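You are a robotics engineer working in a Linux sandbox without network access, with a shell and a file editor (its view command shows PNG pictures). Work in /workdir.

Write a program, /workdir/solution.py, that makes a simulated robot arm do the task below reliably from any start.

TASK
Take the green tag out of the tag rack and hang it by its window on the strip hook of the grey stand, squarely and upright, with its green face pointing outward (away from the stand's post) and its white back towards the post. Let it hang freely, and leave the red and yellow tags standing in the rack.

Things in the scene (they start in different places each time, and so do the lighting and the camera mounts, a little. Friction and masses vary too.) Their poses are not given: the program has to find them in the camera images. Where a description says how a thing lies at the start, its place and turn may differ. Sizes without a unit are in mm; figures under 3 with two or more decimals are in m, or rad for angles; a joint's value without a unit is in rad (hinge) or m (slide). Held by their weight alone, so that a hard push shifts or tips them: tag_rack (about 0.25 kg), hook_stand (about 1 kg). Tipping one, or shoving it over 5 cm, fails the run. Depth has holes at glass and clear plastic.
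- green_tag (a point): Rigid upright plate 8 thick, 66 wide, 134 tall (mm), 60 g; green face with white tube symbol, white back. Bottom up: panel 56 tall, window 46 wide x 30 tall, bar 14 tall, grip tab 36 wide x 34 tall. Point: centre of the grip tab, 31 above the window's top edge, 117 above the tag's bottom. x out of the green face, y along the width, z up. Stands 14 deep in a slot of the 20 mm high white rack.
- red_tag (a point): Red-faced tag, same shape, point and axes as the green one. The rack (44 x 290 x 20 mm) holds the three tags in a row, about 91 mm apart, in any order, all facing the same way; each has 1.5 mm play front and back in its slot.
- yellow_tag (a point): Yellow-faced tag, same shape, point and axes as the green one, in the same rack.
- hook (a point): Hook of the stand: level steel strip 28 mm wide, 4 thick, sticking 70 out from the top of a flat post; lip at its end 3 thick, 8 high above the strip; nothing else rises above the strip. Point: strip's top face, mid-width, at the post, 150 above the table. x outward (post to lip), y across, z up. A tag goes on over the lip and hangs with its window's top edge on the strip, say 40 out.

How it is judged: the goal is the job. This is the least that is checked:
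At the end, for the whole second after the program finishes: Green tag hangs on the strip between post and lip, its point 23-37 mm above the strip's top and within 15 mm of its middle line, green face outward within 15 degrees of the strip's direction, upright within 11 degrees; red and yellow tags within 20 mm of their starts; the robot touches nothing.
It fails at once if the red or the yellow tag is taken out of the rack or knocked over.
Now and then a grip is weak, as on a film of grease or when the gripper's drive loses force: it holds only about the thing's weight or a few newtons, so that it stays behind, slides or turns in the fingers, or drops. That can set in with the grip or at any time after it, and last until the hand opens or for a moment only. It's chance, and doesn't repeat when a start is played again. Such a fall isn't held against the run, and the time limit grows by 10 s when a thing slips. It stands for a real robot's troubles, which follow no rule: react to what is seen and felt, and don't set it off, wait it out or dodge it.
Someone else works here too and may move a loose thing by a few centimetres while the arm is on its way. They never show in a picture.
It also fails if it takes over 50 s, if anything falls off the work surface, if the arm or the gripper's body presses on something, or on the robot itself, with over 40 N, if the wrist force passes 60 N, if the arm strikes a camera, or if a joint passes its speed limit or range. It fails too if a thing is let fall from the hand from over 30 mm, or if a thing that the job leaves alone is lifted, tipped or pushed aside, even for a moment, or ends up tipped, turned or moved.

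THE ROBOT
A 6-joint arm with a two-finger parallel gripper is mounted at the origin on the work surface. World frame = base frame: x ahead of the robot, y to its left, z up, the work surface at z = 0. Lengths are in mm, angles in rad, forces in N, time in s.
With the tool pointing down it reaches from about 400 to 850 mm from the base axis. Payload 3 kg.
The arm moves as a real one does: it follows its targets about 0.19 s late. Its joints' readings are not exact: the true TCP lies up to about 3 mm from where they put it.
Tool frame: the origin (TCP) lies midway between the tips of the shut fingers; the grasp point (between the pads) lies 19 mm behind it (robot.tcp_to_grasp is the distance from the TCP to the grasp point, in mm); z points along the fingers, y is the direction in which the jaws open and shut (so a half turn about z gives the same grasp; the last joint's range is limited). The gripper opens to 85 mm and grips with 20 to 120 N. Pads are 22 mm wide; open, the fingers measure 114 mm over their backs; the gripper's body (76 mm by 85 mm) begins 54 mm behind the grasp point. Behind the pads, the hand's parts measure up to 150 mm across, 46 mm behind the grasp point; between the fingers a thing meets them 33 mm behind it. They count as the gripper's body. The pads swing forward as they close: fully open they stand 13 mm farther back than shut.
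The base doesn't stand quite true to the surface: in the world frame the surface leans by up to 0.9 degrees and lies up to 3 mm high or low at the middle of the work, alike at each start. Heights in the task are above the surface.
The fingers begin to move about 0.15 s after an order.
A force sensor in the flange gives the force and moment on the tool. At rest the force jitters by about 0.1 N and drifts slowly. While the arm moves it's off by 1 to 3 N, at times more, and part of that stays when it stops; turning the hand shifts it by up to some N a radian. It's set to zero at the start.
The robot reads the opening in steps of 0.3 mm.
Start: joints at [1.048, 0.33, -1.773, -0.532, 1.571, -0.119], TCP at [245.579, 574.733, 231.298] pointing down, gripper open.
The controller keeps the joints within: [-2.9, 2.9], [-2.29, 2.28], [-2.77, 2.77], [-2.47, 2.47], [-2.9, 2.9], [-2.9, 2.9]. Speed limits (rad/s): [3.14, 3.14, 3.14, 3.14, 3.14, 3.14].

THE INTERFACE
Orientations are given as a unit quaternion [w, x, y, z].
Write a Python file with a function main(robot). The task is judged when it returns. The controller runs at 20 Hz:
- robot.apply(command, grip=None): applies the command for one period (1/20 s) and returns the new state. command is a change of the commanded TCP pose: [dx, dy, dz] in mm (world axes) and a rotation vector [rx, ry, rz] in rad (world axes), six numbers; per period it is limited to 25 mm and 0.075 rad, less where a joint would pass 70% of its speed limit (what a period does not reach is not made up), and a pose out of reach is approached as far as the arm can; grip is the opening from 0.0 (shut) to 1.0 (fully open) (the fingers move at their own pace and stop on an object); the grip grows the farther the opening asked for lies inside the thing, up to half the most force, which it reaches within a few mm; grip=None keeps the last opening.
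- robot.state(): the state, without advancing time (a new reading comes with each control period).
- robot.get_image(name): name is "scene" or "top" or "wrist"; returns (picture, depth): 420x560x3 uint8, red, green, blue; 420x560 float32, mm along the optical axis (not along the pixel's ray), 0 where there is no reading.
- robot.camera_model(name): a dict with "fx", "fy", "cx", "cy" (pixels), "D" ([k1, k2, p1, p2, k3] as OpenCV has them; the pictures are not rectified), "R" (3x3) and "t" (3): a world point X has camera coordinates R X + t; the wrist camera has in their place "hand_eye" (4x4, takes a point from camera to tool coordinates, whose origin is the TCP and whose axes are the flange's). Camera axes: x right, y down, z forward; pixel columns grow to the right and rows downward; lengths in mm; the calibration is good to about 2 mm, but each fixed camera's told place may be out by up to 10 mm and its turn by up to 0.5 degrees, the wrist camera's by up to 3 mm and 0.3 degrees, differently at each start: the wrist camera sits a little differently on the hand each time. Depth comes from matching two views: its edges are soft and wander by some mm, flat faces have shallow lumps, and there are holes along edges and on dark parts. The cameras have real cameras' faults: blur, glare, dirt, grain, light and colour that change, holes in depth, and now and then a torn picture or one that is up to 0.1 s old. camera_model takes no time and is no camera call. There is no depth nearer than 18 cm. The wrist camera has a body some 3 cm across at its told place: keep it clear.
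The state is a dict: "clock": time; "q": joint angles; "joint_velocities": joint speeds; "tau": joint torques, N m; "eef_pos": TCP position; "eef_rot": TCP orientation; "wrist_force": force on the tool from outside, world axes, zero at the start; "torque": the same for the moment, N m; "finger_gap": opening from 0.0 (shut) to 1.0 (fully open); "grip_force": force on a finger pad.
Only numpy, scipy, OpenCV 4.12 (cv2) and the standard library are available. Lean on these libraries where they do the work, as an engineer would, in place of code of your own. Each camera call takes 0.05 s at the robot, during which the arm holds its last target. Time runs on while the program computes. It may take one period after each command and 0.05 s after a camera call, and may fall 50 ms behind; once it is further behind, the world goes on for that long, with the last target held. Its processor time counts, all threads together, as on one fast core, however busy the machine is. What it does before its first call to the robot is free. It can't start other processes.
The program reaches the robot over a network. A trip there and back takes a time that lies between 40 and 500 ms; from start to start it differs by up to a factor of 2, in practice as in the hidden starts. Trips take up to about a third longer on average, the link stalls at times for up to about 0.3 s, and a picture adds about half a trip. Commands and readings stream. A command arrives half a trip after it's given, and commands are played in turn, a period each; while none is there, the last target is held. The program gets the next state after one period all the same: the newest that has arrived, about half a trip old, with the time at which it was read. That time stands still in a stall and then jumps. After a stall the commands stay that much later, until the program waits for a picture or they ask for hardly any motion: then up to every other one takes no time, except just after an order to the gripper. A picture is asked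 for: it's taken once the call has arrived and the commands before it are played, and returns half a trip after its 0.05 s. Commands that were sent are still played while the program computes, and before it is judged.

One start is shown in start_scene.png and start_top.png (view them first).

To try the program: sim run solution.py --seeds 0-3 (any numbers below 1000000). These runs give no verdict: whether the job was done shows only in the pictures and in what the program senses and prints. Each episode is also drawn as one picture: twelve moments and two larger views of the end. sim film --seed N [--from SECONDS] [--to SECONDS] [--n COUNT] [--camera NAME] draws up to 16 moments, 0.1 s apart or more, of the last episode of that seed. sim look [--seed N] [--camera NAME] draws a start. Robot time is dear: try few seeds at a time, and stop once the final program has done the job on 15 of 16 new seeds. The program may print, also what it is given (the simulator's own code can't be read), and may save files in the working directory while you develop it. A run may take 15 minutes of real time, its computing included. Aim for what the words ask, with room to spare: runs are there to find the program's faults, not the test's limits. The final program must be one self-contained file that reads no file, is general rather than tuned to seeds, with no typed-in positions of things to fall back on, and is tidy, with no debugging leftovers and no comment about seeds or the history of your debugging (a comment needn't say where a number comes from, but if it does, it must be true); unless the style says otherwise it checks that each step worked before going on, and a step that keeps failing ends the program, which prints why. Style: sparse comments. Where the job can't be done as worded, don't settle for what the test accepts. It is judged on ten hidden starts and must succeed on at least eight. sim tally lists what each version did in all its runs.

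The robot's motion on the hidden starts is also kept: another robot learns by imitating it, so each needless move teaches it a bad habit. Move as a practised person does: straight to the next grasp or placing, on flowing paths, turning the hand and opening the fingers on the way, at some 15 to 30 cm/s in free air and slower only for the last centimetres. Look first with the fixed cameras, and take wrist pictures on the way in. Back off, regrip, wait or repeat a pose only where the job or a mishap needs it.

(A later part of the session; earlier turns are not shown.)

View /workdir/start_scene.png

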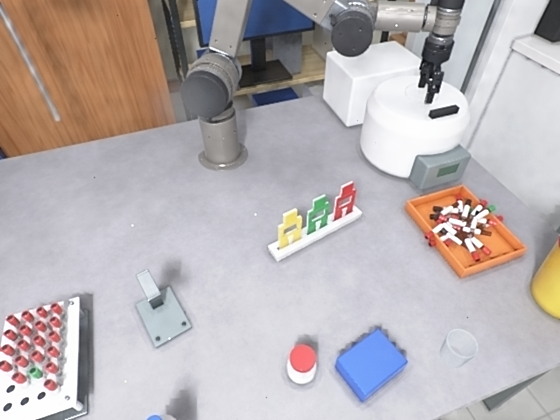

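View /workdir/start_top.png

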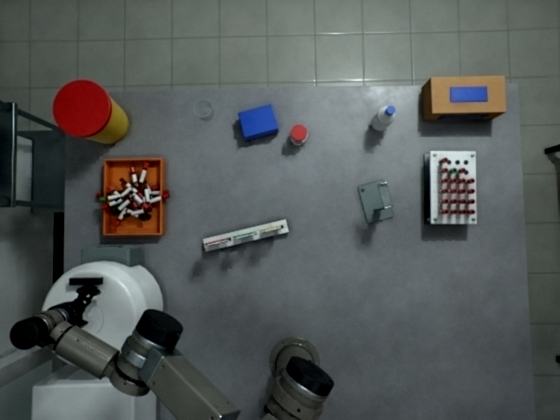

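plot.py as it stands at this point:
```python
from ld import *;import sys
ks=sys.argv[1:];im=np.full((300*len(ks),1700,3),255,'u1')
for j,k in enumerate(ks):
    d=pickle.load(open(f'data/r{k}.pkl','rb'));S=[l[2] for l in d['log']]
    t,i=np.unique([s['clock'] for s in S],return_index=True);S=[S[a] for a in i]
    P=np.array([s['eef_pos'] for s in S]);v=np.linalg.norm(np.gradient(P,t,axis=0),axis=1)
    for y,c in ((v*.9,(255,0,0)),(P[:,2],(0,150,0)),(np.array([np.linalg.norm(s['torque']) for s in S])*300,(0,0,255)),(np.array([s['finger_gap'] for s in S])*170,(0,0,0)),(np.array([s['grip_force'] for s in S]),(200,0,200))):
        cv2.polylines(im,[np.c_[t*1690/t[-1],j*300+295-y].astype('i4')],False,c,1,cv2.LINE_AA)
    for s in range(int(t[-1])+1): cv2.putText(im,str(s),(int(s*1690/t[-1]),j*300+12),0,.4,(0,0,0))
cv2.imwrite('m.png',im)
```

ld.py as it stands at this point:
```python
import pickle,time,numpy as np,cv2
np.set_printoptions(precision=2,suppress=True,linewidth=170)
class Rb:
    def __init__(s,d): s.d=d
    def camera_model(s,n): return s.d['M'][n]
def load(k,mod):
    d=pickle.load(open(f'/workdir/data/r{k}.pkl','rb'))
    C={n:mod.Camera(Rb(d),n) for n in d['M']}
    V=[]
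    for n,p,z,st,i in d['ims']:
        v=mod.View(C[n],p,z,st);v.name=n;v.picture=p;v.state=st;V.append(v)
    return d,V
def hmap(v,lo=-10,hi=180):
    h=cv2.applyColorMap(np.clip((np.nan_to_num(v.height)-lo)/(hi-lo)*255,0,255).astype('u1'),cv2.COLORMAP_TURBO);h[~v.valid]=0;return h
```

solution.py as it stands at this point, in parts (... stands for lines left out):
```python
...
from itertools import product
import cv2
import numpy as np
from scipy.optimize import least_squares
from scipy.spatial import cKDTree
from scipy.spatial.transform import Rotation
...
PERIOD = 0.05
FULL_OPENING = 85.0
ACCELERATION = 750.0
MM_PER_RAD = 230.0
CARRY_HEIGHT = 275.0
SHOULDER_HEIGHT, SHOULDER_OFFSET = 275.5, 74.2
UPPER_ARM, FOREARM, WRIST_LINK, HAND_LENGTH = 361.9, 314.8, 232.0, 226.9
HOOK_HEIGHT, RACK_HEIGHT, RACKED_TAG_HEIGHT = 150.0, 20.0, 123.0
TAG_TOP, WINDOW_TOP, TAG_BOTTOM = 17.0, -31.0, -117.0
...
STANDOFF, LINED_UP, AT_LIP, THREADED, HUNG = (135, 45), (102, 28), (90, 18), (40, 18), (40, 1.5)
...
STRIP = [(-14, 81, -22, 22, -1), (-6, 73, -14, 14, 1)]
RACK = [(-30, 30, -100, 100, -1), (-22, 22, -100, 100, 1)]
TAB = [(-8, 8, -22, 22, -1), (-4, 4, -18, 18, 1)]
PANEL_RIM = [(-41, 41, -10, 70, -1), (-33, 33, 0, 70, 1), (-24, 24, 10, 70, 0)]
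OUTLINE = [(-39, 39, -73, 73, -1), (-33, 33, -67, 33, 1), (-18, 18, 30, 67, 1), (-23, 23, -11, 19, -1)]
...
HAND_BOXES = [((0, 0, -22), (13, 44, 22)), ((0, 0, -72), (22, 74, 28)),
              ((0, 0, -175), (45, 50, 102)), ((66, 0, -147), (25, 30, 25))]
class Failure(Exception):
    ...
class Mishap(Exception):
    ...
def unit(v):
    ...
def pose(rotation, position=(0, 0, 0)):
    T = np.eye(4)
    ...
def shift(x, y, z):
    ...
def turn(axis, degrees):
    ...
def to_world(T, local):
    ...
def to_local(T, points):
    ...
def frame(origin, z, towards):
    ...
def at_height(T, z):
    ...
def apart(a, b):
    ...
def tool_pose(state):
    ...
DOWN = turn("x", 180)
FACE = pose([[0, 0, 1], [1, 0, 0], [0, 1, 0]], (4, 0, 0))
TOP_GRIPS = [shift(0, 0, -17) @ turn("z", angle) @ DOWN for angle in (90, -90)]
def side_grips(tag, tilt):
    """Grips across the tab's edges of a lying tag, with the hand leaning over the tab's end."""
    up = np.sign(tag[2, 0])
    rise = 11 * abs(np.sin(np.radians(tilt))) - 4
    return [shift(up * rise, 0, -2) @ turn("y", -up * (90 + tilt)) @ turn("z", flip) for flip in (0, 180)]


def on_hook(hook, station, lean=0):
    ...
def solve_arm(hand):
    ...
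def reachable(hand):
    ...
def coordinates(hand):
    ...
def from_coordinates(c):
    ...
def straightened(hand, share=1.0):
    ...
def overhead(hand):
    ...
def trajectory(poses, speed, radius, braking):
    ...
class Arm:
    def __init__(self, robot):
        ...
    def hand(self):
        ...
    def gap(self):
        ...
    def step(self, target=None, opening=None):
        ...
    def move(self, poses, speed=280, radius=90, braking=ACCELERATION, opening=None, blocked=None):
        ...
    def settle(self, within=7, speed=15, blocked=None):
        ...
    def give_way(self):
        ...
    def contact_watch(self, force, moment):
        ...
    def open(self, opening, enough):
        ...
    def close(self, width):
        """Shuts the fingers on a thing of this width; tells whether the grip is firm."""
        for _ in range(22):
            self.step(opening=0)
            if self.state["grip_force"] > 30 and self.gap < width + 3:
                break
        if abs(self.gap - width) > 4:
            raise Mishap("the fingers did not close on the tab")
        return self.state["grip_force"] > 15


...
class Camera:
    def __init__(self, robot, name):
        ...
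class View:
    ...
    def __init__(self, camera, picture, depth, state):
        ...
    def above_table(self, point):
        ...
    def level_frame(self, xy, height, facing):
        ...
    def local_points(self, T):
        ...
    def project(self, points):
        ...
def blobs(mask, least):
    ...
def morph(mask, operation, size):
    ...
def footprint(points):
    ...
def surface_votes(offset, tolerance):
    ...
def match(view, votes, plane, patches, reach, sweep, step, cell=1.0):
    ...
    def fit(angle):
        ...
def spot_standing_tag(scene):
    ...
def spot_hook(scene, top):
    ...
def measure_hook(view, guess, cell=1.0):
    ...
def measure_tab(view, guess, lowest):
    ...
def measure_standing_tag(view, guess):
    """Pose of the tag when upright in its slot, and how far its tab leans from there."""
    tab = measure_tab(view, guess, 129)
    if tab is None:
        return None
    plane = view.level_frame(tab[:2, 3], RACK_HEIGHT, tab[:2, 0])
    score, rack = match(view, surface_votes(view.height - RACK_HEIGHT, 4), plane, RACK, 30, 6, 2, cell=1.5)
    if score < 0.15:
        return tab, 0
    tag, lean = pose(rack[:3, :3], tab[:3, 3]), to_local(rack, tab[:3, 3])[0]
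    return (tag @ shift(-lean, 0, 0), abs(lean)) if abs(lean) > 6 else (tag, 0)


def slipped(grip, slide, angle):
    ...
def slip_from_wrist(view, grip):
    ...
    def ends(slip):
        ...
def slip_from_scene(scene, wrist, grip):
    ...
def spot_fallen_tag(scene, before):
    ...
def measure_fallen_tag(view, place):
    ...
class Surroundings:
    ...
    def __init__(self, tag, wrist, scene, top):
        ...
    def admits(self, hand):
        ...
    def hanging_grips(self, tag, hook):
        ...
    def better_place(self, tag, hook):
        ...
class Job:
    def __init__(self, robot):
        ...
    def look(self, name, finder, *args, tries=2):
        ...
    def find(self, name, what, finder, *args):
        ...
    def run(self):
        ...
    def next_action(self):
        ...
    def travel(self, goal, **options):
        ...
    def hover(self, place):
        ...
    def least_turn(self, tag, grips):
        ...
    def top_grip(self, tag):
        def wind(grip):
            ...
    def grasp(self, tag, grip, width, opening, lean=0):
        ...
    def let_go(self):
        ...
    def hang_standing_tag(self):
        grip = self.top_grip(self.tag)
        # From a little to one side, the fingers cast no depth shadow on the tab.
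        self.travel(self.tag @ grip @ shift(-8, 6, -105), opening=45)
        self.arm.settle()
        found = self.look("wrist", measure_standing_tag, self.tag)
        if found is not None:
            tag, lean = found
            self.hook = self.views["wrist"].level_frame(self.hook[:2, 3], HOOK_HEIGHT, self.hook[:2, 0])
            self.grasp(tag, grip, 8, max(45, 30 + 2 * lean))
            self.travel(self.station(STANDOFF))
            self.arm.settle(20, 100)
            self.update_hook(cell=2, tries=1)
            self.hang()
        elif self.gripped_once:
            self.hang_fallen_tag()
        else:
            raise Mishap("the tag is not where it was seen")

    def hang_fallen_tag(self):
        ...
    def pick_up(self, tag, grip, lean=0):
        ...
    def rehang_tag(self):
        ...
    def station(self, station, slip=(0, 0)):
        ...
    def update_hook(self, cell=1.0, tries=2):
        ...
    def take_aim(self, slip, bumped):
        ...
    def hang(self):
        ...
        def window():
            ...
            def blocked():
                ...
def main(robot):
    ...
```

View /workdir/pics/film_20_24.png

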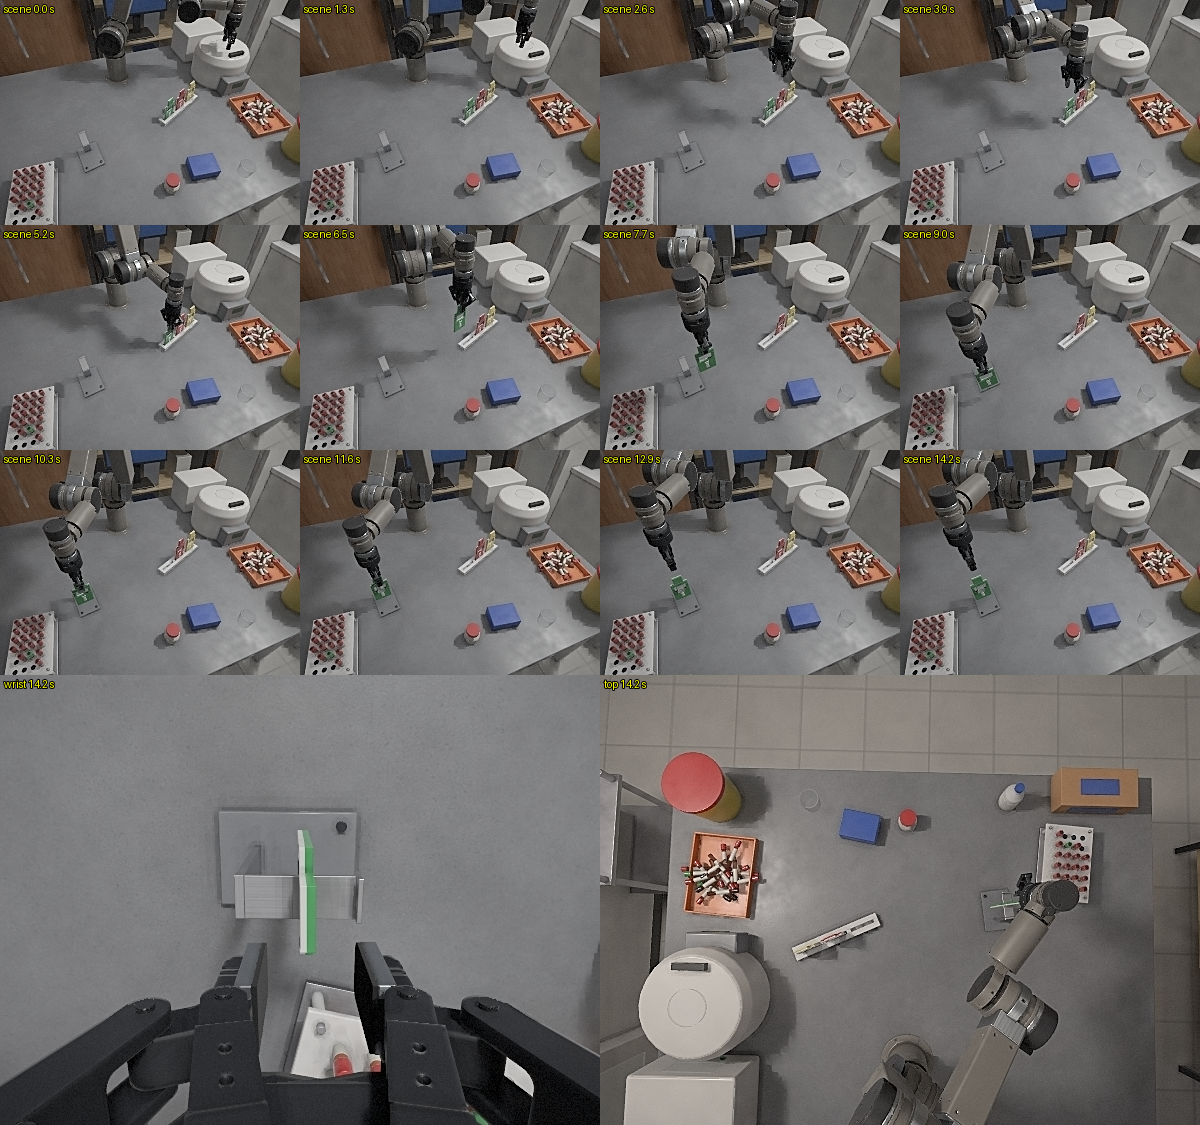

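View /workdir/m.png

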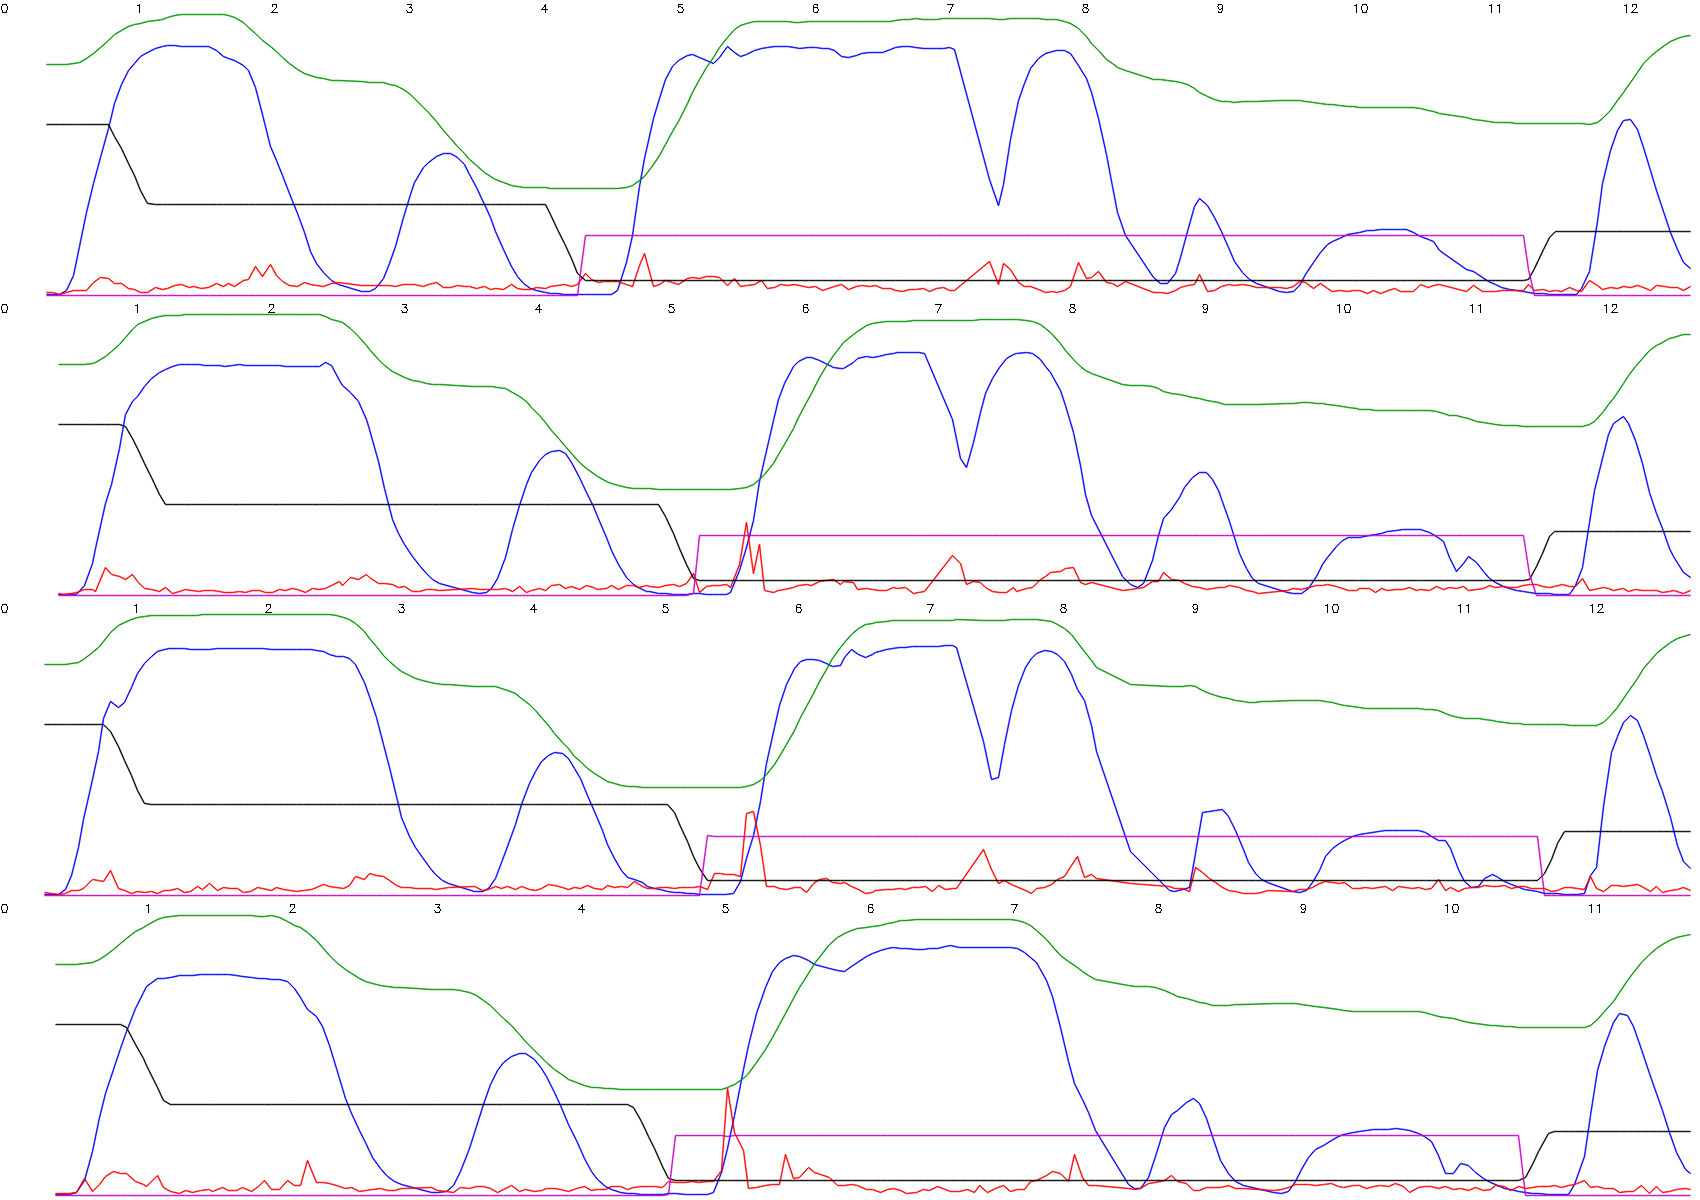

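```bash
cd /workdir; python3 - <<'E'
s=open('solution.py').read()
s=s.replace("            self.arm.settle(20, 100)\n","").replace("if score < 0.15:","if score < 0:")
open('solution.py','w').write(s)
E
cat > drop.py <<'E'

_ap=Rec.apply
def _a(s,c,grip=None):
    if not hasattr(s,'n'): s.n=0
    if s.n or s.r.state()['grip_force']>30: s.n+=1
    if s.n==DROP: grip=0.16
    if s.n==DROP+4: grip=0.0
    return _ap(s,c,grip)
Rec.apply=_a
E
(cat solution.py trace.py rec.py drop.py; echo DROP=32) > run.py; sim run run.py --seeds 40-42
```

```text
seed 40: ran (22.28 s, 0.36 s of it while the program computed)
  peaks (forces smoothed over 0.04 s; joint_speed as a share of its limit): {'wrist_N': 2.19, 'joint_speed': 0.51}
  printed:
    0.0 spot_standing_tag <[526.2 199.2 123.5] yaw -39.3 x -0.01> ()
    0.0 spot_hook <[ 526.5 -165.7  150.3] yaw -22.3 x -0.01> ()
    3.4 measure_standing_tag (<[529.1 187.7 119.5] yaw -39.3 x -0.01>, 0) (0.59, 0.37)
    Recovering: the tag slipped out of the fingers.
    8.1 spot_standing_tag None ()
    8.2 spot_standing_tag None ()
    8.4 spot_fallen_tag ([668.1 -47.9  26.7], [232.4 249.2   4.6], [561.4 134.7  -0.3]) ()
    9.6 measure_hook <[ 524.8 -172.6  149.9] yaw -22.3 x -0.01> (0.88, 0.87)
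    11.3 measure_fallen_tag <[721.1 -54.8  62.3] yaw 2.7 x -0.85> (0.88, 0.85, 0.37, 0.35, 0.85, 0.84, 0.63, 0.62)
    pick_up tilt 57 lean -0.0 tabdir [0.9 0.  0.5]
    17.3 measure_hook None (0.12)
    17.5 slip_from_scene [3. 0.] (0.72)
    FINAL <[39.5  2.3 31.9] yaw -0.0 x -0.00>
    The green tag hangs on the hook.
    saved 33113
seed 41: ran (41.73 s, 0.52 s of it while the program computed)
  peaks (forces smoothed over 0.04 s; joint_speed as a share of its limit): {'wrist_N': 31.29, 'joint_speed': 0.5}; upsets: ['hook_stand was moved 15 mm at 9.6 s']
  printed:
    0.0 spot_standing_tag <[611.5 207.2 128.5] yaw -4.1 x -0.01> ()
    0.0 spot_hook <[ 599.4 -332.   158.6] yaw 4.1 x -0.01> ()
    3.7 measure_standing_tag (<[623.9 203.3 123.8] yaw -8.1 x -0.01>, 0) (0.63, 0.22)
    Recovering: the tag slipped out of the fingers.
    8.5 spot_standing_tag None ()
    8.7 spot_standing_tag None ()
    8.9 spot_fallen_tag ([704.1  18.3  11.8]) ()
    10.6 measure_hook <[ 601.5 -346.9  156. ] yaw 4.1 x -0.01> (0.88, 0.87)
    13.0 measure_fallen_tag <[736.9  68.3   5.1] yaw -136.5 x -1.00> (0.97, 0.96, 0.34, 0.31, 0.92, 0.92, 0.92, 0.93)
    pick_up tilt 0 lean 0 tabdir [ 0.5  0.8 -0. ]
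    24.8 spot_standing_tag None ()
    24.9 spot_standing_tag None ()
    25.1 spot_fallen_tag ([427.3 230.7  13.9], [757.  -15.6  74. ], [479.  664.9  24.2]) ()
    26.1 measure_fallen_tag <[454.  267.4   6.2] yaw -175.0 x -1.00> (0.98, 0.97, 0.93, 0.92)
    pick_up tilt 45 lean -0.0 tabdir [ 0.5  0.8 -0. ]
    36.2 measure_hook None (0.10)
    36.4 slip_from_scene [ 0.4 -0. ] (0.65)
    FINAL <[42.5 -1.9 30.7] yaw -0.0 x -0.02>
    The green tag hangs on the hook.
    saved 21268
seed 42: ran (33.96 s, 0.56 s of it while the program computed)
  peaks (forces smoothed over 0.04 s; joint_speed as a share of its limit): {'wrist_N': 10.16, 'joint_speed': 0.49}
  printed:
    0.0 spot_standing_tag <[464.3 179.1 126.8] yaw 28.1 x -0.02> ()
    0.0 spot_hook <[483.  -83.6 156.4] yaw 14.7 x -0.02> ()
    3.4 measure_standing_tag (<[463.2 179.7 122.8] yaw 29.1 x -0.01>, 0) (0.63, 0.39)
    7.7 measure_hook <[477.2 -85.1 149.7] yaw 12.2 x -0.01> (0.82, 0.85)
    Recovering: the tag slipped out of the fingers.
    9.3 spot_standing_tag None ()
    9.5 spot_standing_tag None ()
    9.6 spot_fallen_tag ([575.2  35.8  10.3]) ()
    10.9 measure_hook <[477.  -84.1 151.8] yaw 13.7 x -0.01> (0.88, 0.87)
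    12.5 measure_fallen_tag <[566.3  96.1   5.5] yaw 28.8 x 1.00> (0.98, 0.96, 0.58, 0.60, 0.81, 0.81, 0.40, 0.36)
    pick_up tilt 45 lean 0.0 tabdir [-0.1  1.  -0. ]
    Recovering: the tag slipped out of the fingers.
    20.6 spot_standing_tag None ()
    20.8 spot_standing_tag None ()
    20.9 spot_fallen_tag ([575.6  39.1  11.1]) ()
    22.0 measure_fallen_tag <[568.4  96.3   5.1] yaw 31.0 x 0.99> (0.97, 0.96, 0.62, 0.64, 0.89, 0.89, 0.94, 0.91)
    pick_up tilt 45 lean 0.0 tabdir [-0.1  1.  -0. ]
    29.0 measure_hook None (0.30, 0.29)
    29.2 slip_from_scene None (0.40)
    FINAL <[45.3  1.1 31.6] yaw 0.0 x 0.02>
    The green tag hangs on the hook.
    saved 18113
seed 40 drawn, picture: /workdir/pics/film_23_40.png
seed 41 drawn, picture: /workdir/pics/film_23_41.png
seed 42 drawn, picture: /workdir/pics/film_23_42.png
3 run
```

View /workdir/pics/film_23_41.png

View /workdir/pics/film_23_42.png

```bash
cd /workdir; python3 plot.py 33113 21268 18113; python3 -c "
from ld import *
for k,R in ((21268,[(15.5,18.5),(21.5,24)]),(18113,[(16,19.5),(23.5,26)])):
    d=pickle.load(open(f'data/r{k}.pkl','rb'));print(k)
    c=np.cumsum([l[0][:3] for l in d['log']],0)+d['ims'][0][3]['eef_pos']
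    for cc,(_,g,s) in list(zip(c,d['log']))[::3]:
        if any(a<s['clock']<b for a,b in R): print(s['clock'],cc[2].round(1),s['eef_pos'],s['wrist_force'],g,round(s['finger_gap']*85,1),round(s['grip_force'],1))
"
```

View /workdir/m.png

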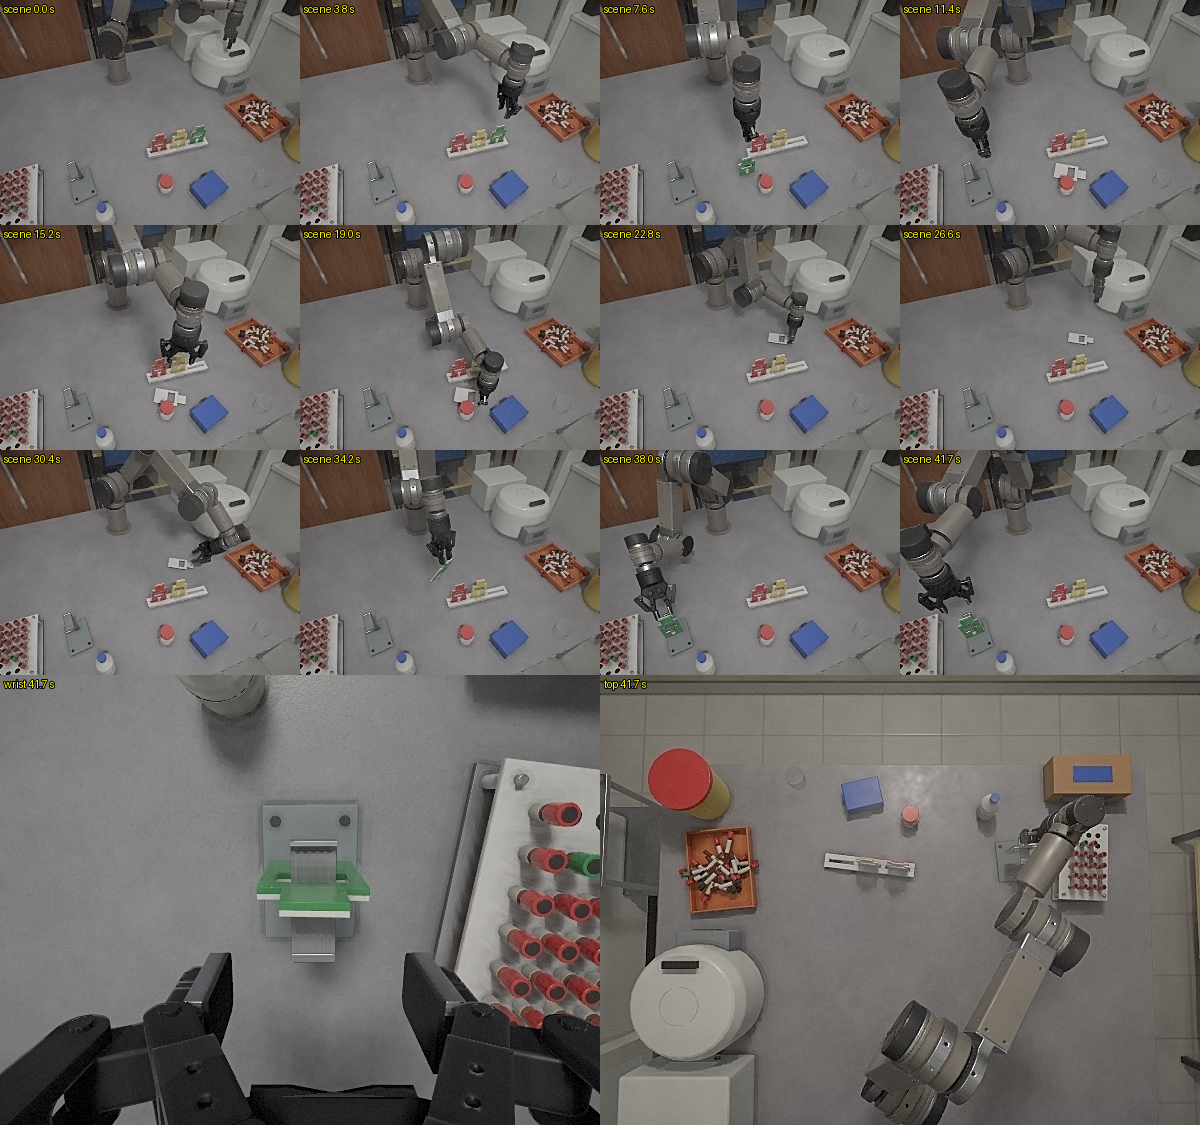

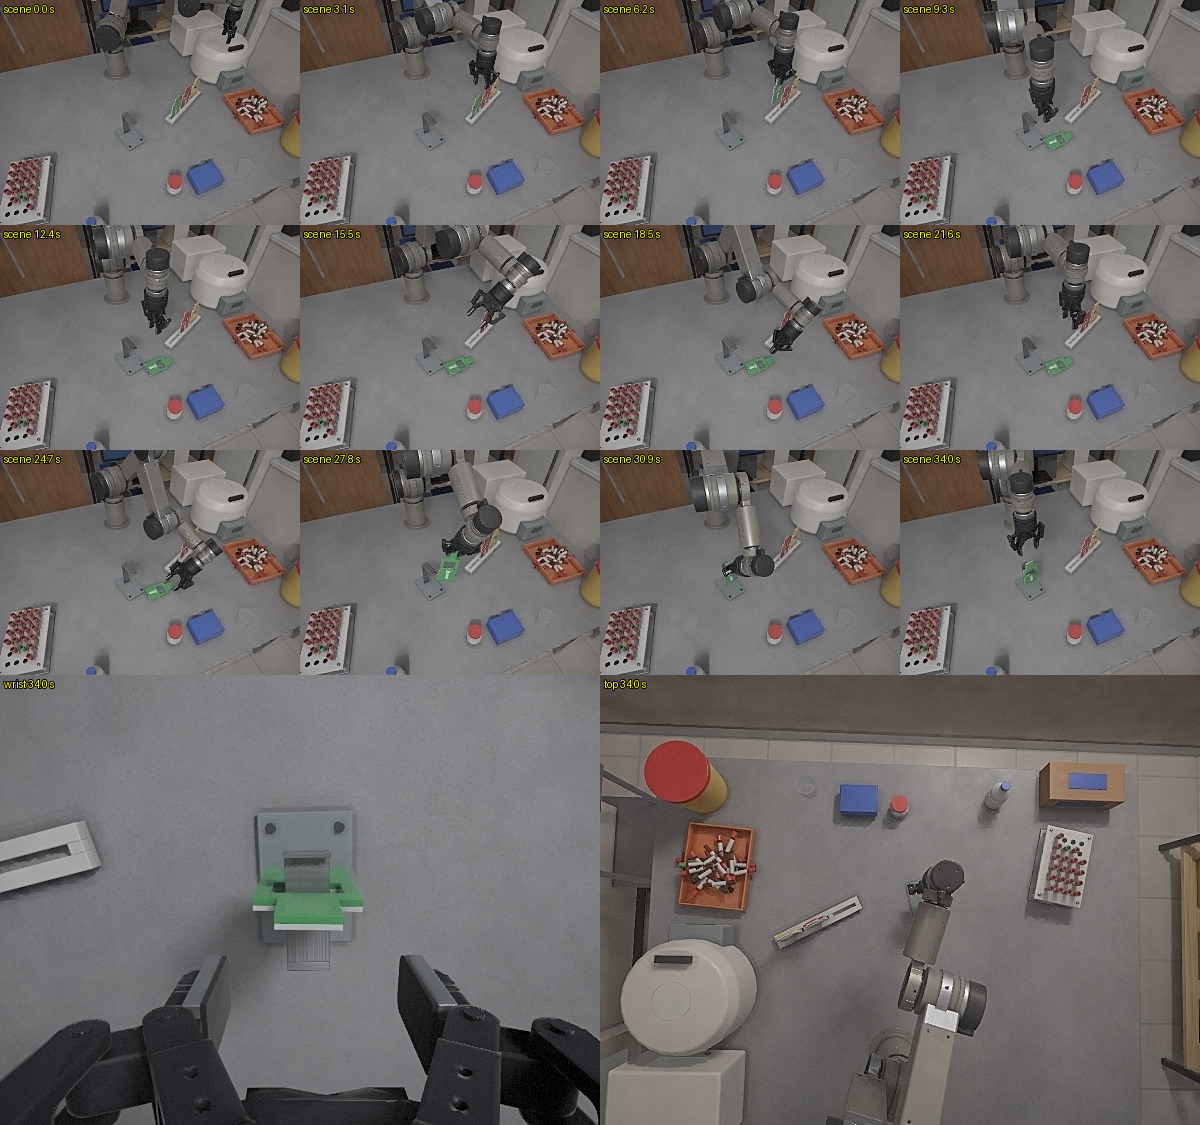

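```text
21268
15.5583 275.0 [725.31  41.57 275.58] [2.44 0.22 0.78] 0.6823529411764706 57.9 0.0
15.7083 275.0 [726.79  45.15 275.58] [ 1.2  -0.21 -0.27] 0.6823529411764706 57.9 0.0
15.85 275.0 [728.2   48.71 275.58] [ 1.57  0.4  -0.11] 0.6823529411764706 57.9 0.0
16.0 275.0 [729.7   52.5  275.58] [ 1.18 -0.93 -0.35] 0.6823529411764706 57.9 0.0
16.1667 270.3 [731.36  56.69 275.58] [ 2.22 -1.54 -0.29] 0.6823529411764706 57.9 0.0
16.2917 249.0 [732.61  59.84 275.05] [ 1.45 -0.17  0.3 ] 0.6823529411764706 57.9 0.0
16.4417 211.8 [733.86  63.52 268.78] [ 2.84 -1.09  0.84] 0.6823529411764706 57.9 0.0
16.6167 170.3 [736.75  66.74 244.52] [ 0.91 -0.34  0.68] 0.6823529411764706 57.9 0.0
16.7583 128.7 [737.82  67.99 213.02] [1.42 0.23 1.  ] 0.6823529411764706 57.9 0.0
16.8917 89.3 [738.36  68.36 177.83] [ 0.6  -1.78 -0.69] 0.6823529411764706 57.9 0.0
17.0583 64.6 [738.71  68.46 132.09] [ 1.85 -1.55 -0.63] 0.6823529411764706 57.9 0.0
17.2167 56.1 [738.5   68.46  93.45] [-0.06 -2.57 -0.37] 0.6823529411764706 57.9 0.0
17.3583 47.7 [738.08  68.35  71.67] [-0.17 -0.97  0.41] None 57.9 0.0
17.5167 25.6 [737.21  67.46  59.15] [ 0.88 -0.75 -0.28] None 57.9 0.0
17.6667 9.1 [736.88  67.1   45.22] [ 1.15 -0.57  0.45] 0.6823529411764706 57.9 0.0
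17.8083 1.6 [736.02  66.94  26.2 ] [ 1.29 -1.52  0.55] 0.6823529411764706 57.9 0.0
17.9583 1.1 [734.42  66.85   9.65] [ 1.46 -1.26  0.47] None 57.9 0.0
18.1083 1.1 [733.42  66.8    1.58] [ 1.13 -1.16 -0.21] None 57.9 0.0
18.2583 1.1 [734.46  66.77   0.76] [ 1.77 -1.46  0.49] 0.0 57.9 0.0
18.4167 1.1 [735.37  66.75   1.25] [ 1.63 -0.72  0.06] 0.0 51.1 0.0
21.5583 57.8 [460.49 267.35 126.69] [ 1.59 -1.1  -0.22] None 33.6 59.8
21.7167 34.3 [460.4  267.45  89.14] [ 1.6  -0.99 -1.93] None 33.6 59.8
21.8417 17.6 [460.32 267.43  64.41] [ 1.36 -2.36 -1.72] None 33.6 59.8
22.0083 8.3 [460.08 267.33  38.98] [ 1.64 -0.87 -1.89] None 33.6 59.8
22.1583 4.0 [459.01 266.89  24.16] [ 2.18 -0.92 -0.57] None 33.6 59.8
22.3167 4.0 [457.49 266.27  12.57] [ 1.64 -2.15 -1.  ] None 33.6 59.8
22.4667 4.0 [456.22 266.22   6.62] [ 1.95 -1.38 -0.19] None 33.6 59.8
22.6167 4.0 [455.82 266.29   4.88] [ 1.43 -0.9  -0.63] 0.7058823529411765 33.6 59.8
22.7667 4.0 [455.71 266.38   4.49] [ 1.55 -1.5  -0.9 ] 0.7058823529411765 33.6 59.8
22.9 4.0 [455.72 266.43   4.43] [ 1.51 -1.23  0.05] 0.7058823529411765 46.8 0.0
23.0667 12.4 [455.69 266.46   4.38] [ 1.39 -1.03 -0.24] None 59.9 0.0
23.2 37.7 [455.68 266.48   4.38] [ 1.64 -1.16 -0.15] None 59.9 0.0
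23.3667 77.6 [457.53 267.25  15.75] [ 1.86 -0.88 -0.97] None 59.9 0.0
23.5167 119.5 [459.14 267.92  42.18] [ 1.28 -0.49 -1.62] None 59.9 0.0
23.6667 161.5 [456.62 266.88  77.18] [-0.33 -1.85 -0.55] None 59.9 0.0
23.8167 203.4 [455.87 266.96 116.97] [ 0.22 -1.08  1.21] None 59.9 0.0
23.9583 239.6 [456.13 267.29 156.14] [ 1.65 -0.42  0.51] None 59.9 0.0
18113
16.1167 79.3 [569.36  96.35 150.63] [-0.8  -4.88  2.51] 0.6823529411764706 57.9 0.0
16.225 66.8 [569.39  96.4  121.57] [-1.96 -5.22  2.38] 0.6823529411764706 57.9 0.0
16.425 60.6 [568.81  96.21  82.78] [-1.82 -4.92  1.86] None 57.9 0.0
16.575 41.3 [568.28  95.51  72.86] [-1.59 -4.97  2.12] None 57.9 0.0
16.725 21.9 [567.61  95.    66.47] [-2.63 -4.61  2.39] 0.6823529411764706 57.9 0.0
16.875 11.4 [567.48  94.79  55.49] [-2.35 -4.84  2.53] 0.6823529411764706 57.9 0.0
17.025 9.4 [567.09  94.63  36.57] [-2.45 -4.53  2.26] None 57.9 0.0
17.1583 9.4 [566.18  94.34  21.67] [-2.04 -4.17  2.83] None 57.9 0.0
17.325 9.4 [565.19  94.02  11.57] [-1.77 -4.84  1.98] None 57.9 0.0
17.475 9.4 [565.12  93.79   9.45] [-1.49 -5.01  2.82] 0.0 57.9 0.0
17.625 9.4 [565.11  93.78   9.02] [-1.82 -4.72  2.38] 0.0 49.8 0.0
17.775 9.4 [566.31  94.17   9.69] [-2.73 -4.9   3.57] 0.0 33.3 59.4
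17.925 16.3 [566.57  94.26   9.85] [-2.11 -4.8   1.67] None 33.0 59.5
18.075 36.2 [567.53  94.72  10.79] [-2.43 -5.22  0.78] None 35.7 2.4
18.225 68.1 [567.76  98.05  22.04] [-1.8  -2.76  0.75] None 26.6 0.0
18.375 101.8 [567.98  98.03  45.34] [-2.85 -2.65  1.18] None 2.7 0.0
18.475 101.8 [568.33  97.98  65.65] [-1.52 -5.23  0.67] 0.7058823529411765 0.0 0.0
18.675 101.8 [570.62  98.01  98.21] [-1.19 -4.19  2.18] 0.7058823529411765 8.4 0.0
18.825 101.8 [568.45  96.46 101.69] [-2.27 -4.07  1.31] 0.7058823529411765 30.6 0.0
18.975 102.9 [567.6  95.3 102.3] [-1.78 -3.87  0.85] None 52.8 0.0
19.125 115.9 [567.25  94.74 102.42] [-1.91 -3.77  0.86] None 59.9 0.0
19.2667 144.4 [566.48  94.37 104.42] [-2.59 -4.42  0.49] None 59.9 0.0
19.425 170.9 [563.25  93.56 115.72] [-2.56 -2.82  0.02] None 59.9 0.0
23.5667 72.0 [571.52  93.86 164.69] [-3.3  -5.3   2.41] 0.6823529411764706 57.9 0.0
23.725 63.9 [571.79  94.   123.24] [-2.73 -4.51  2.42] 0.6823529411764706 57.9 0.0
23.8667 55.5 [571.56  93.92  93.19] [-1.52 -5.21  2.84] None 57.9 0.0
24.025 33.4 [571.16  93.7   74.19] [-1.79 -4.05  2.89] None 57.9 0.0
24.175 16.9 [570.36  94.24  63.63] [-2.63 -4.18  2.72] 0.6823529411764706 57.9 0.0
24.325 9.5 [569.81  94.7   46.57] [-1.56 -4.71  3.18] 0.6823529411764706 57.9 0.0
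24.475 8.9 [569.19  94.64  27.73] [-1.52 -4.98  2.3 ] None 57.9 0.0
24.625 8.9 [568.16  94.4   14.82] [-1.26 -4.51  2.03] None 57.9 0.0
24.775 8.9 [567.68  94.3    9.92] [-1.75 -4.7   2.04] 0.0 57.9 0.0
24.9167 8.9 [567.62  94.31   8.91] [-1.73 -4.91  1.78] 0.0 57.9 0.0
25.075 8.9 [567.72  94.16   8.84] [-2.16 -4.88  2.12] 0.0 38.7 0.0
25.225 12.5 [567.93  94.1    9.02] [-3.12 -5.12  3.17] None 33.3 59.4
25.375 27.7 [568.75  94.37   9.57] [-2.1  -4.92  1.99] None 33.3 59.6
25.525 56.5 [570.    98.35  18.02] [-2.44 -4.44 -0.23] None 33.3 59.6
25.625 90.2 [569.8   98.53  30.58] [-2.2  -4.92 -0.83] None 33.3 59.6
25.825 123.9 [570.85  98.35  66.14] [-2.77 -2.89  3.19] None 33.3 59.6
25.975 157.7 [570.81  98.35  85.46] [-2.62 -3.88 -1.81] None 33.3 59.6
```

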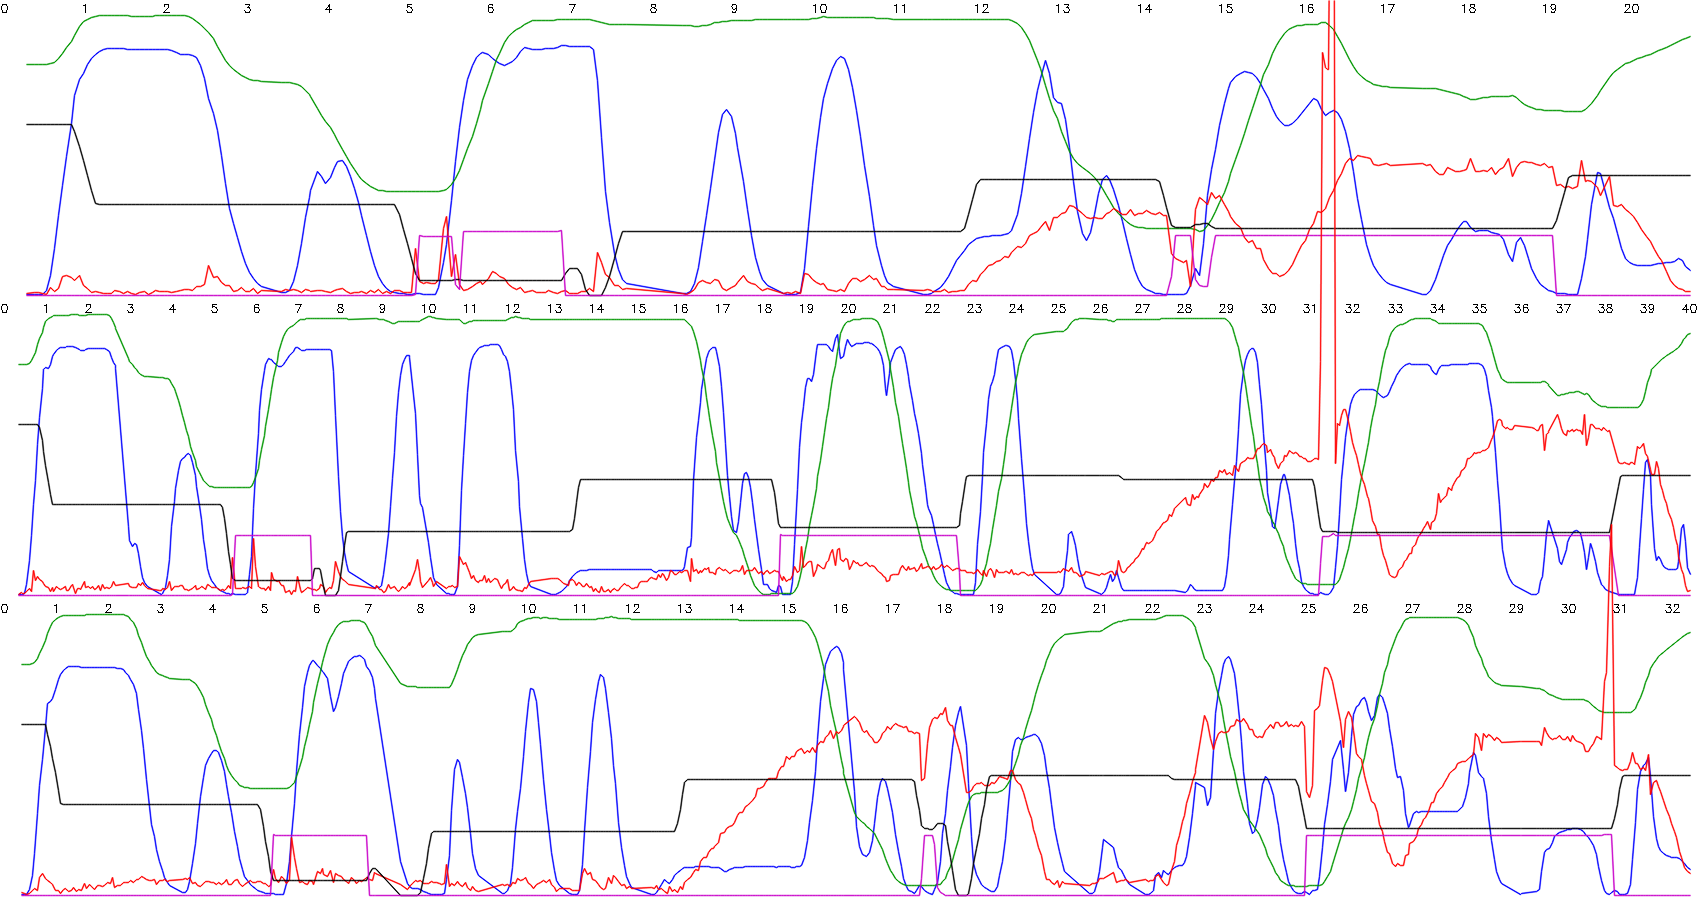

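```bash
cd /workdir; python3 -c "
from ld import *
d=pickle.load(open(f'data/r21268.pkl','rb'))
c=np.cumsum([l[0][:3] for l in d['log']],0)+d['ims'][0][3]['eef_pos']
for cc,(_,g,s) in list(zip(c,d['log'])):
    if 30.7<s['clock']<31.7: print(s['clock'],cc[2].round(1),s['eef_pos'],s['wrist_force'],g,round(s['finger_gap']*85,1),round(s['grip_force'],1))
"
python3 - <<'E'
s=open('solution.py').read()
s=s.replace("np.radians(tilt))) - 4\n","np.radians(tilt))) - 3\n")
s=s.replace("if abs(self.gap - width) > 4:","if not width / 2 < self.gap < width + 4:")
open('solution.py','w').write(s)
E
cat > slide.py <<'E'

_g=Job.grasp
def _gg(s,tag,*a):
    r=np.random.default_rng(int(abs(tag[0,3])));sl,an=r.uniform(10,22),r.choice([-1,1])*r.uniform(5,11);print('INJECT',sl,an)
    _g(s,tag@shift(0,0,sl)@turn('x',-an),*a)
Job.grasp=_gg
E
cat solution.py trace.py slide.py rec.py > run.py; sim run run.py --seeds 43-44
(cat solution.py trace.py rec.py drop.py; echo DROP=2) | sed 's/DROP+4/DROP+10/' > run.py; sim run run.py --seeds 45
(cat solution.py trace.py rec.py drop.py; echo DROP=8) > run.py; sim run run.py --seeds 46-48
```

```text
30.725 10.0 [453.18 265.81  24.52] [-0.37 -1.1   0.04] None 57.9 0.0
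30.7667 10.0 [453.14 265.81  20.89] [-0.29 -0.96  0.76] None 57.9 0.0
30.825 10.0 [453.1  265.81  16.9 ] [-0.11 -0.42  0.7 ] None 57.9 0.0
30.875 10.0 [453.1  265.82  14.5 ] [-0.15 -0.37  0.29] None 57.9 0.0
30.9083 10.0 [453.11 265.82  13.38] [-0.55 -0.88  0.08] None 57.9 0.0
30.975 10.0 [453.16 265.85  12.  ] [-0.63 -0.98  0.5 ] None 57.9 0.0
31.0167 10.0 [453.19 265.87  11.51] [-0.76 -0.98  0.84] 0.0 57.9 0.0
31.0667 10.0 [453.22 265.89  11.17] [-0.28 -0.72  1.08] 0.0 57.9 0.0
31.1167 10.0 [453.24 265.9   10.96] [-0.31 -0.76  0.85] 0.0 57.9 0.0
31.175 10.0 [453.25 265.9   10.82] [-0.32 -0.79  0.54] 0.0 57.9 0.0
31.225 10.0 [453.24 265.9   10.75] [-0.52 -0.88  0.78] 0.0 57.9 0.0
31.275 10.0 [453.24 265.9   10.7 ] [-0.9  -1.02  0.51] 0.0 54.5 0.0
31.325 10.0 [453.24 265.89  10.67] [-0.64 -1.03  0.67] 0.0 47.4 0.0
31.375 10.0 [453.23 265.88  10.65] [-0.59 -0.99  0.55] 0.0 40.0 0.0
31.4167 10.0 [453.31 265.91  10.7 ] [ 0.24  1.46 12.29] 0.0 34.0 32.0
31.475 12.1 [453.46 265.98  10.78] [-2.31  0.24 17.04] None 31.6 58.5
31.525 14.2 [453.48 265.96  10.78] [-2.36  1.56 16.92] None 31.6 58.5
31.575 17.1 [453.48 265.96  10.78] [-2.6   1.38 17.04] None 31.6 58.4
31.6167 22.3 [453.48 265.96  10.78] [-2.32  1.61 17.29] None 31.6 58.4
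31.6583 29.2 [453.49 265.96  10.73] [-2.76  2.29 23.41] None 31.6 59.0
seed 43: ran (13.52 s, 0.14 s of it while the program computed)
  peaks (forces smoothed over 0.04 s; joint_speed as a share of its limit): {'wrist_N': 6.67, 'joint_speed': 0.3}
  printed:
    0.0 spot_standing_tag <[509.4  95.9 133.6] yaw 0.4 x -0.01> ()
    0.0 spot_hook <[538.  -74.6 160.3] yaw 2.2 x -0.01> ()
    3.6 measure_standing_tag (<[513.2  92.  122.8] yaw 2.4 x -0.01>, 0) (0.62, 0.37)
    INJECT 14.577064092188506 -8.18543036065551
    7.3 measure_hook <[538.3 -80.6 145.5] yaw 2.2 x -0.00> (0.78, 0.79)
    8.5 measure_hook <[534.1 -76.7 151.2] yaw -0.3 x -0.01> (0.73, 0.71)
    8.5 slip_from_wrist [12.4 -8.9] ()
    8.7 slip_from_scene [11.  -7.5] (0.70)
    FINAL <[41.2  1.3 31.9] yaw -0.0 x 0.00>
    The green tag hangs on the hook.
    saved 11372
seed 44: ran (14.99 s, 0.19 s of it while the program computed)
  peaks (forces smoothed over 0.04 s; joint_speed as a share of its limit): {'wrist_N': 3.55, 'joint_speed': 0.35}
  printed:
    0.0 spot_standing_tag <[414.  216.3 123.7] yaw 28.3 x -0.01> ()
    0.0 spot_hook <[ 491.7 -145.   151.3] yaw -21.5 x -0.00> ()
    3.4 measure_standing_tag (<[415.  212.4 124.8] yaw 25.8 x -0.01>, 0) (0.61, 0.28)
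    INJECT 19.231986334613378 10.020375106304208
    8.4 measure_hook <[ 485.  -145.6  147. ] yaw -19.0 x -0.00> (0.81, 0.84)
    9.4 measure_hook <[ 476.2 -140.5  154.5] yaw -18.0 x -0.01> (0.71, 0.70)
    9.4 slip_from_wrist [19.9  9.8] ()
    9.7 slip_from_scene [19.9 10.5] (0.68)
    FINAL <[39.8  2.5 32.5] yaw -0.0 x 0.00>
    The green tag hangs on the hook.
    saved 31524
seed 43 drawn, picture: /workdir/pics/film_25_43.png
seed 44 drawn, picture: /workdir/pics/film_25_44.png
2 run
seed 45: ran (19.62 s, 0.2 s of it while the program computed)
  peaks (forces smoothed over 0.04 s; joint_speed as a share of its limit): {'wrist_N': 12.47, 'joint_speed': 0.3}
  printed:
    0.0 spot_standing_tag <[537.4  91.  131.5] yaw 29.5 x -0.02> ()
    0.0 spot_hook <[ 460.4 -214.5  161.6] yaw -25.9 x -0.01> ()
    4.0 measure_standing_tag (<[548.   87.7 121.6] yaw 29.5 x -0.01>, 0) (0.63, 0.35)
    Recovering: the tag slipped out of the fingers.
    7.4 spot_standing_tag <[538.8  90.7 131.6] yaw 29.6 x -0.02> ()
    8.8 measure_standing_tag (<[548.7  88.1 121.7] yaw 29.6 x -0.01>, 0) (0.61, 0.35)
    13.5 measure_hook <[ 463.6 -219.4  143.2] yaw -25.9 x -0.00> (0.76, 0.76)
    14.5 measure_hook <[ 459.  -215.   152.6] yaw -25.9 x -0.00> (0.70, 0.70)
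    14.5 slip_from_wrist [39.1 -2.3] ()
    14.8 slip_from_scene [-4.9 -0. ] (0.60)
    FINAL <[41.9  1.  30.8] yaw -0.0 x -0.00>
    The green tag hangs on the hook.
    saved 22567
seed 45 drawn, picture: /workdir/pics/film_26_45.png
1 run
seed 46: ran (19.37 s, 0.39 s of it while the program computed)
  peaks (forces smoothed over 0.04 s; joint_speed as a share of its limit): {'wrist_N': 3.44, 'joint_speed': 0.36}
  printed:
    0.0 spot_standing_tag <[456.6 -25.4 124.4] yaw -7.2 x -0.02> ()
    0.0 spot_hook <[ 424.4 -279.   153.3] yaw -16.7 x -0.02> ()
    4.0 measure_standing_tag (<[464.1 -28.2 125.1] yaw -3.2 x -0.01>, 0) (0.62, 0.37)
    Recovering: the tag slipped out of the fingers.
    7.9 spot_standing_tag None ()
    8.1 spot_standing_tag None ()
    8.3 spot_fallen_tag ([617.3 298.5  -3.3], [ 459.8 -126.4   30.8], [ 322.6 -143.1    4.9]) ()
    10.0 measure_hook <[ 424.4 -279.   156.1] yaw -14.2 x -0.01> (0.88, 0.88)
    13.2 measure_fallen_tag None ()
    13.3 measure_fallen_tag None ()
    16.1 measure_fallen_tag None (0.23, 0.21, 0.05, 0.08, 0.51, 0.45, 0.30, 0.28)
    16.4 measure_fallen_tag None (0.23, 0.20, 0.43, 0.39, 0.50, 0.44, 0.36, 0.31)
    17.9 measure_fallen_tag None ()
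    18.0 measure_fallen_tag None ()
    Stopped: the wrist camera does not show the fallen tag.
    saved 20150
seed 47: ran (20.33 s, 0.2 s of it while the program computed)
  peaks (forces smoothed over 0.04 s; joint_speed as a share of its limit): {'wrist_N': 3.21, 'joint_speed': 0.3}
  printed:
    0.0 spot_standing_tag <[501.4 184.6 125. ] yaw -15.3 x -0.00> ()
    0.0 spot_hook <[ 506.8 -130.9  154.1] yaw 7.5 x -0.01> ()
    3.5 measure_standing_tag (<[515.5 181.9 119.7] yaw -10.3 x -0.01>, 0) (0.62, 0.34)
    Recovering: the tag slipped out of the fingers.
    7.3 spot_standing_tag <[484.8 184.3 125.2] yaw -10.5 x -0.01> ()
    9.0 measure_standing_tag (<[516.3 200.6 120. ] yaw -10.5 x -0.01>, 30.56) (0.61, 0.36)
    13.6 measure_hook <[ 505.4 -128.2  140.9] yaw 5.0 x -0.01> (0.81, 0.81)
    14.7 measure_hook <[ 499.3 -126.7  149.4] yaw 7.0 x -0.01> (0.73, 0.72)
    14.7 slip_from_wrist [ -6.4 -16. ] ()
    15.0 slip_from_scene [  0.1 -12. ] (0.59)
    FINAL <[42.3 -5.4 31.7] yaw 4.0 x 0.00>
    The green tag hangs on the hook.
    saved 48447
seed 48: ran (20.8 s, 0.12 s of it while the program computed)
  peaks (forces smoothed over 0.04 s; joint_speed as a share of its limit): {'wrist_N': 2.04, 'joint_speed': 0.31}; upsets: ['hook_stand was moved 16 mm at 14.7 s']
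  printed:
    0.0 spot_standing_tag <[584.2 240.1 121.1] yaw 38.6 x -0.02> ()
    0.0 spot_hook <[ 574.7 -288.5  153.4] yaw -30.6 x -0.01> ()
    3.7 measure_standing_tag (<[576.6 252.7 119.1] yaw 38.6 x -0.01>, 0) (0.61, 0.34)
    Recovering: the tag slipped out of the fingers.
    7.8 spot_standing_tag <[559.1 237.6 121.5] yaw 31.1 x -0.02> ()
    9.3 measure_standing_tag (<[576.4 245.2 116.1] yaw 37.1 x -0.01>, 26.67) (0.60, 0.35)
    14.9 measure_hook <[ 579.3 -269.1  143.7] yaw -30.6 x -0.00> (0.86, 0.88)
    16.1 measure_hook <[ 573.4 -263.4  150.3] yaw -27.1 x -0.00> (0.70, 0.69)
    16.1 slip_from_wrist [-0.7 -1.1] ()
    FINAL <[39.7  1.3 31.8] yaw -0.0 x -0.00>
    The green tag hangs on the hook.
    saved 13475
seed 46 drawn, picture: /workdir/pics/film_29_46.png
seed 47 drawn, picture: /workdir/pics/film_29_47.png
seed 48 drawn, picture: /workdir/pics/film_29_48.png
3 run
```

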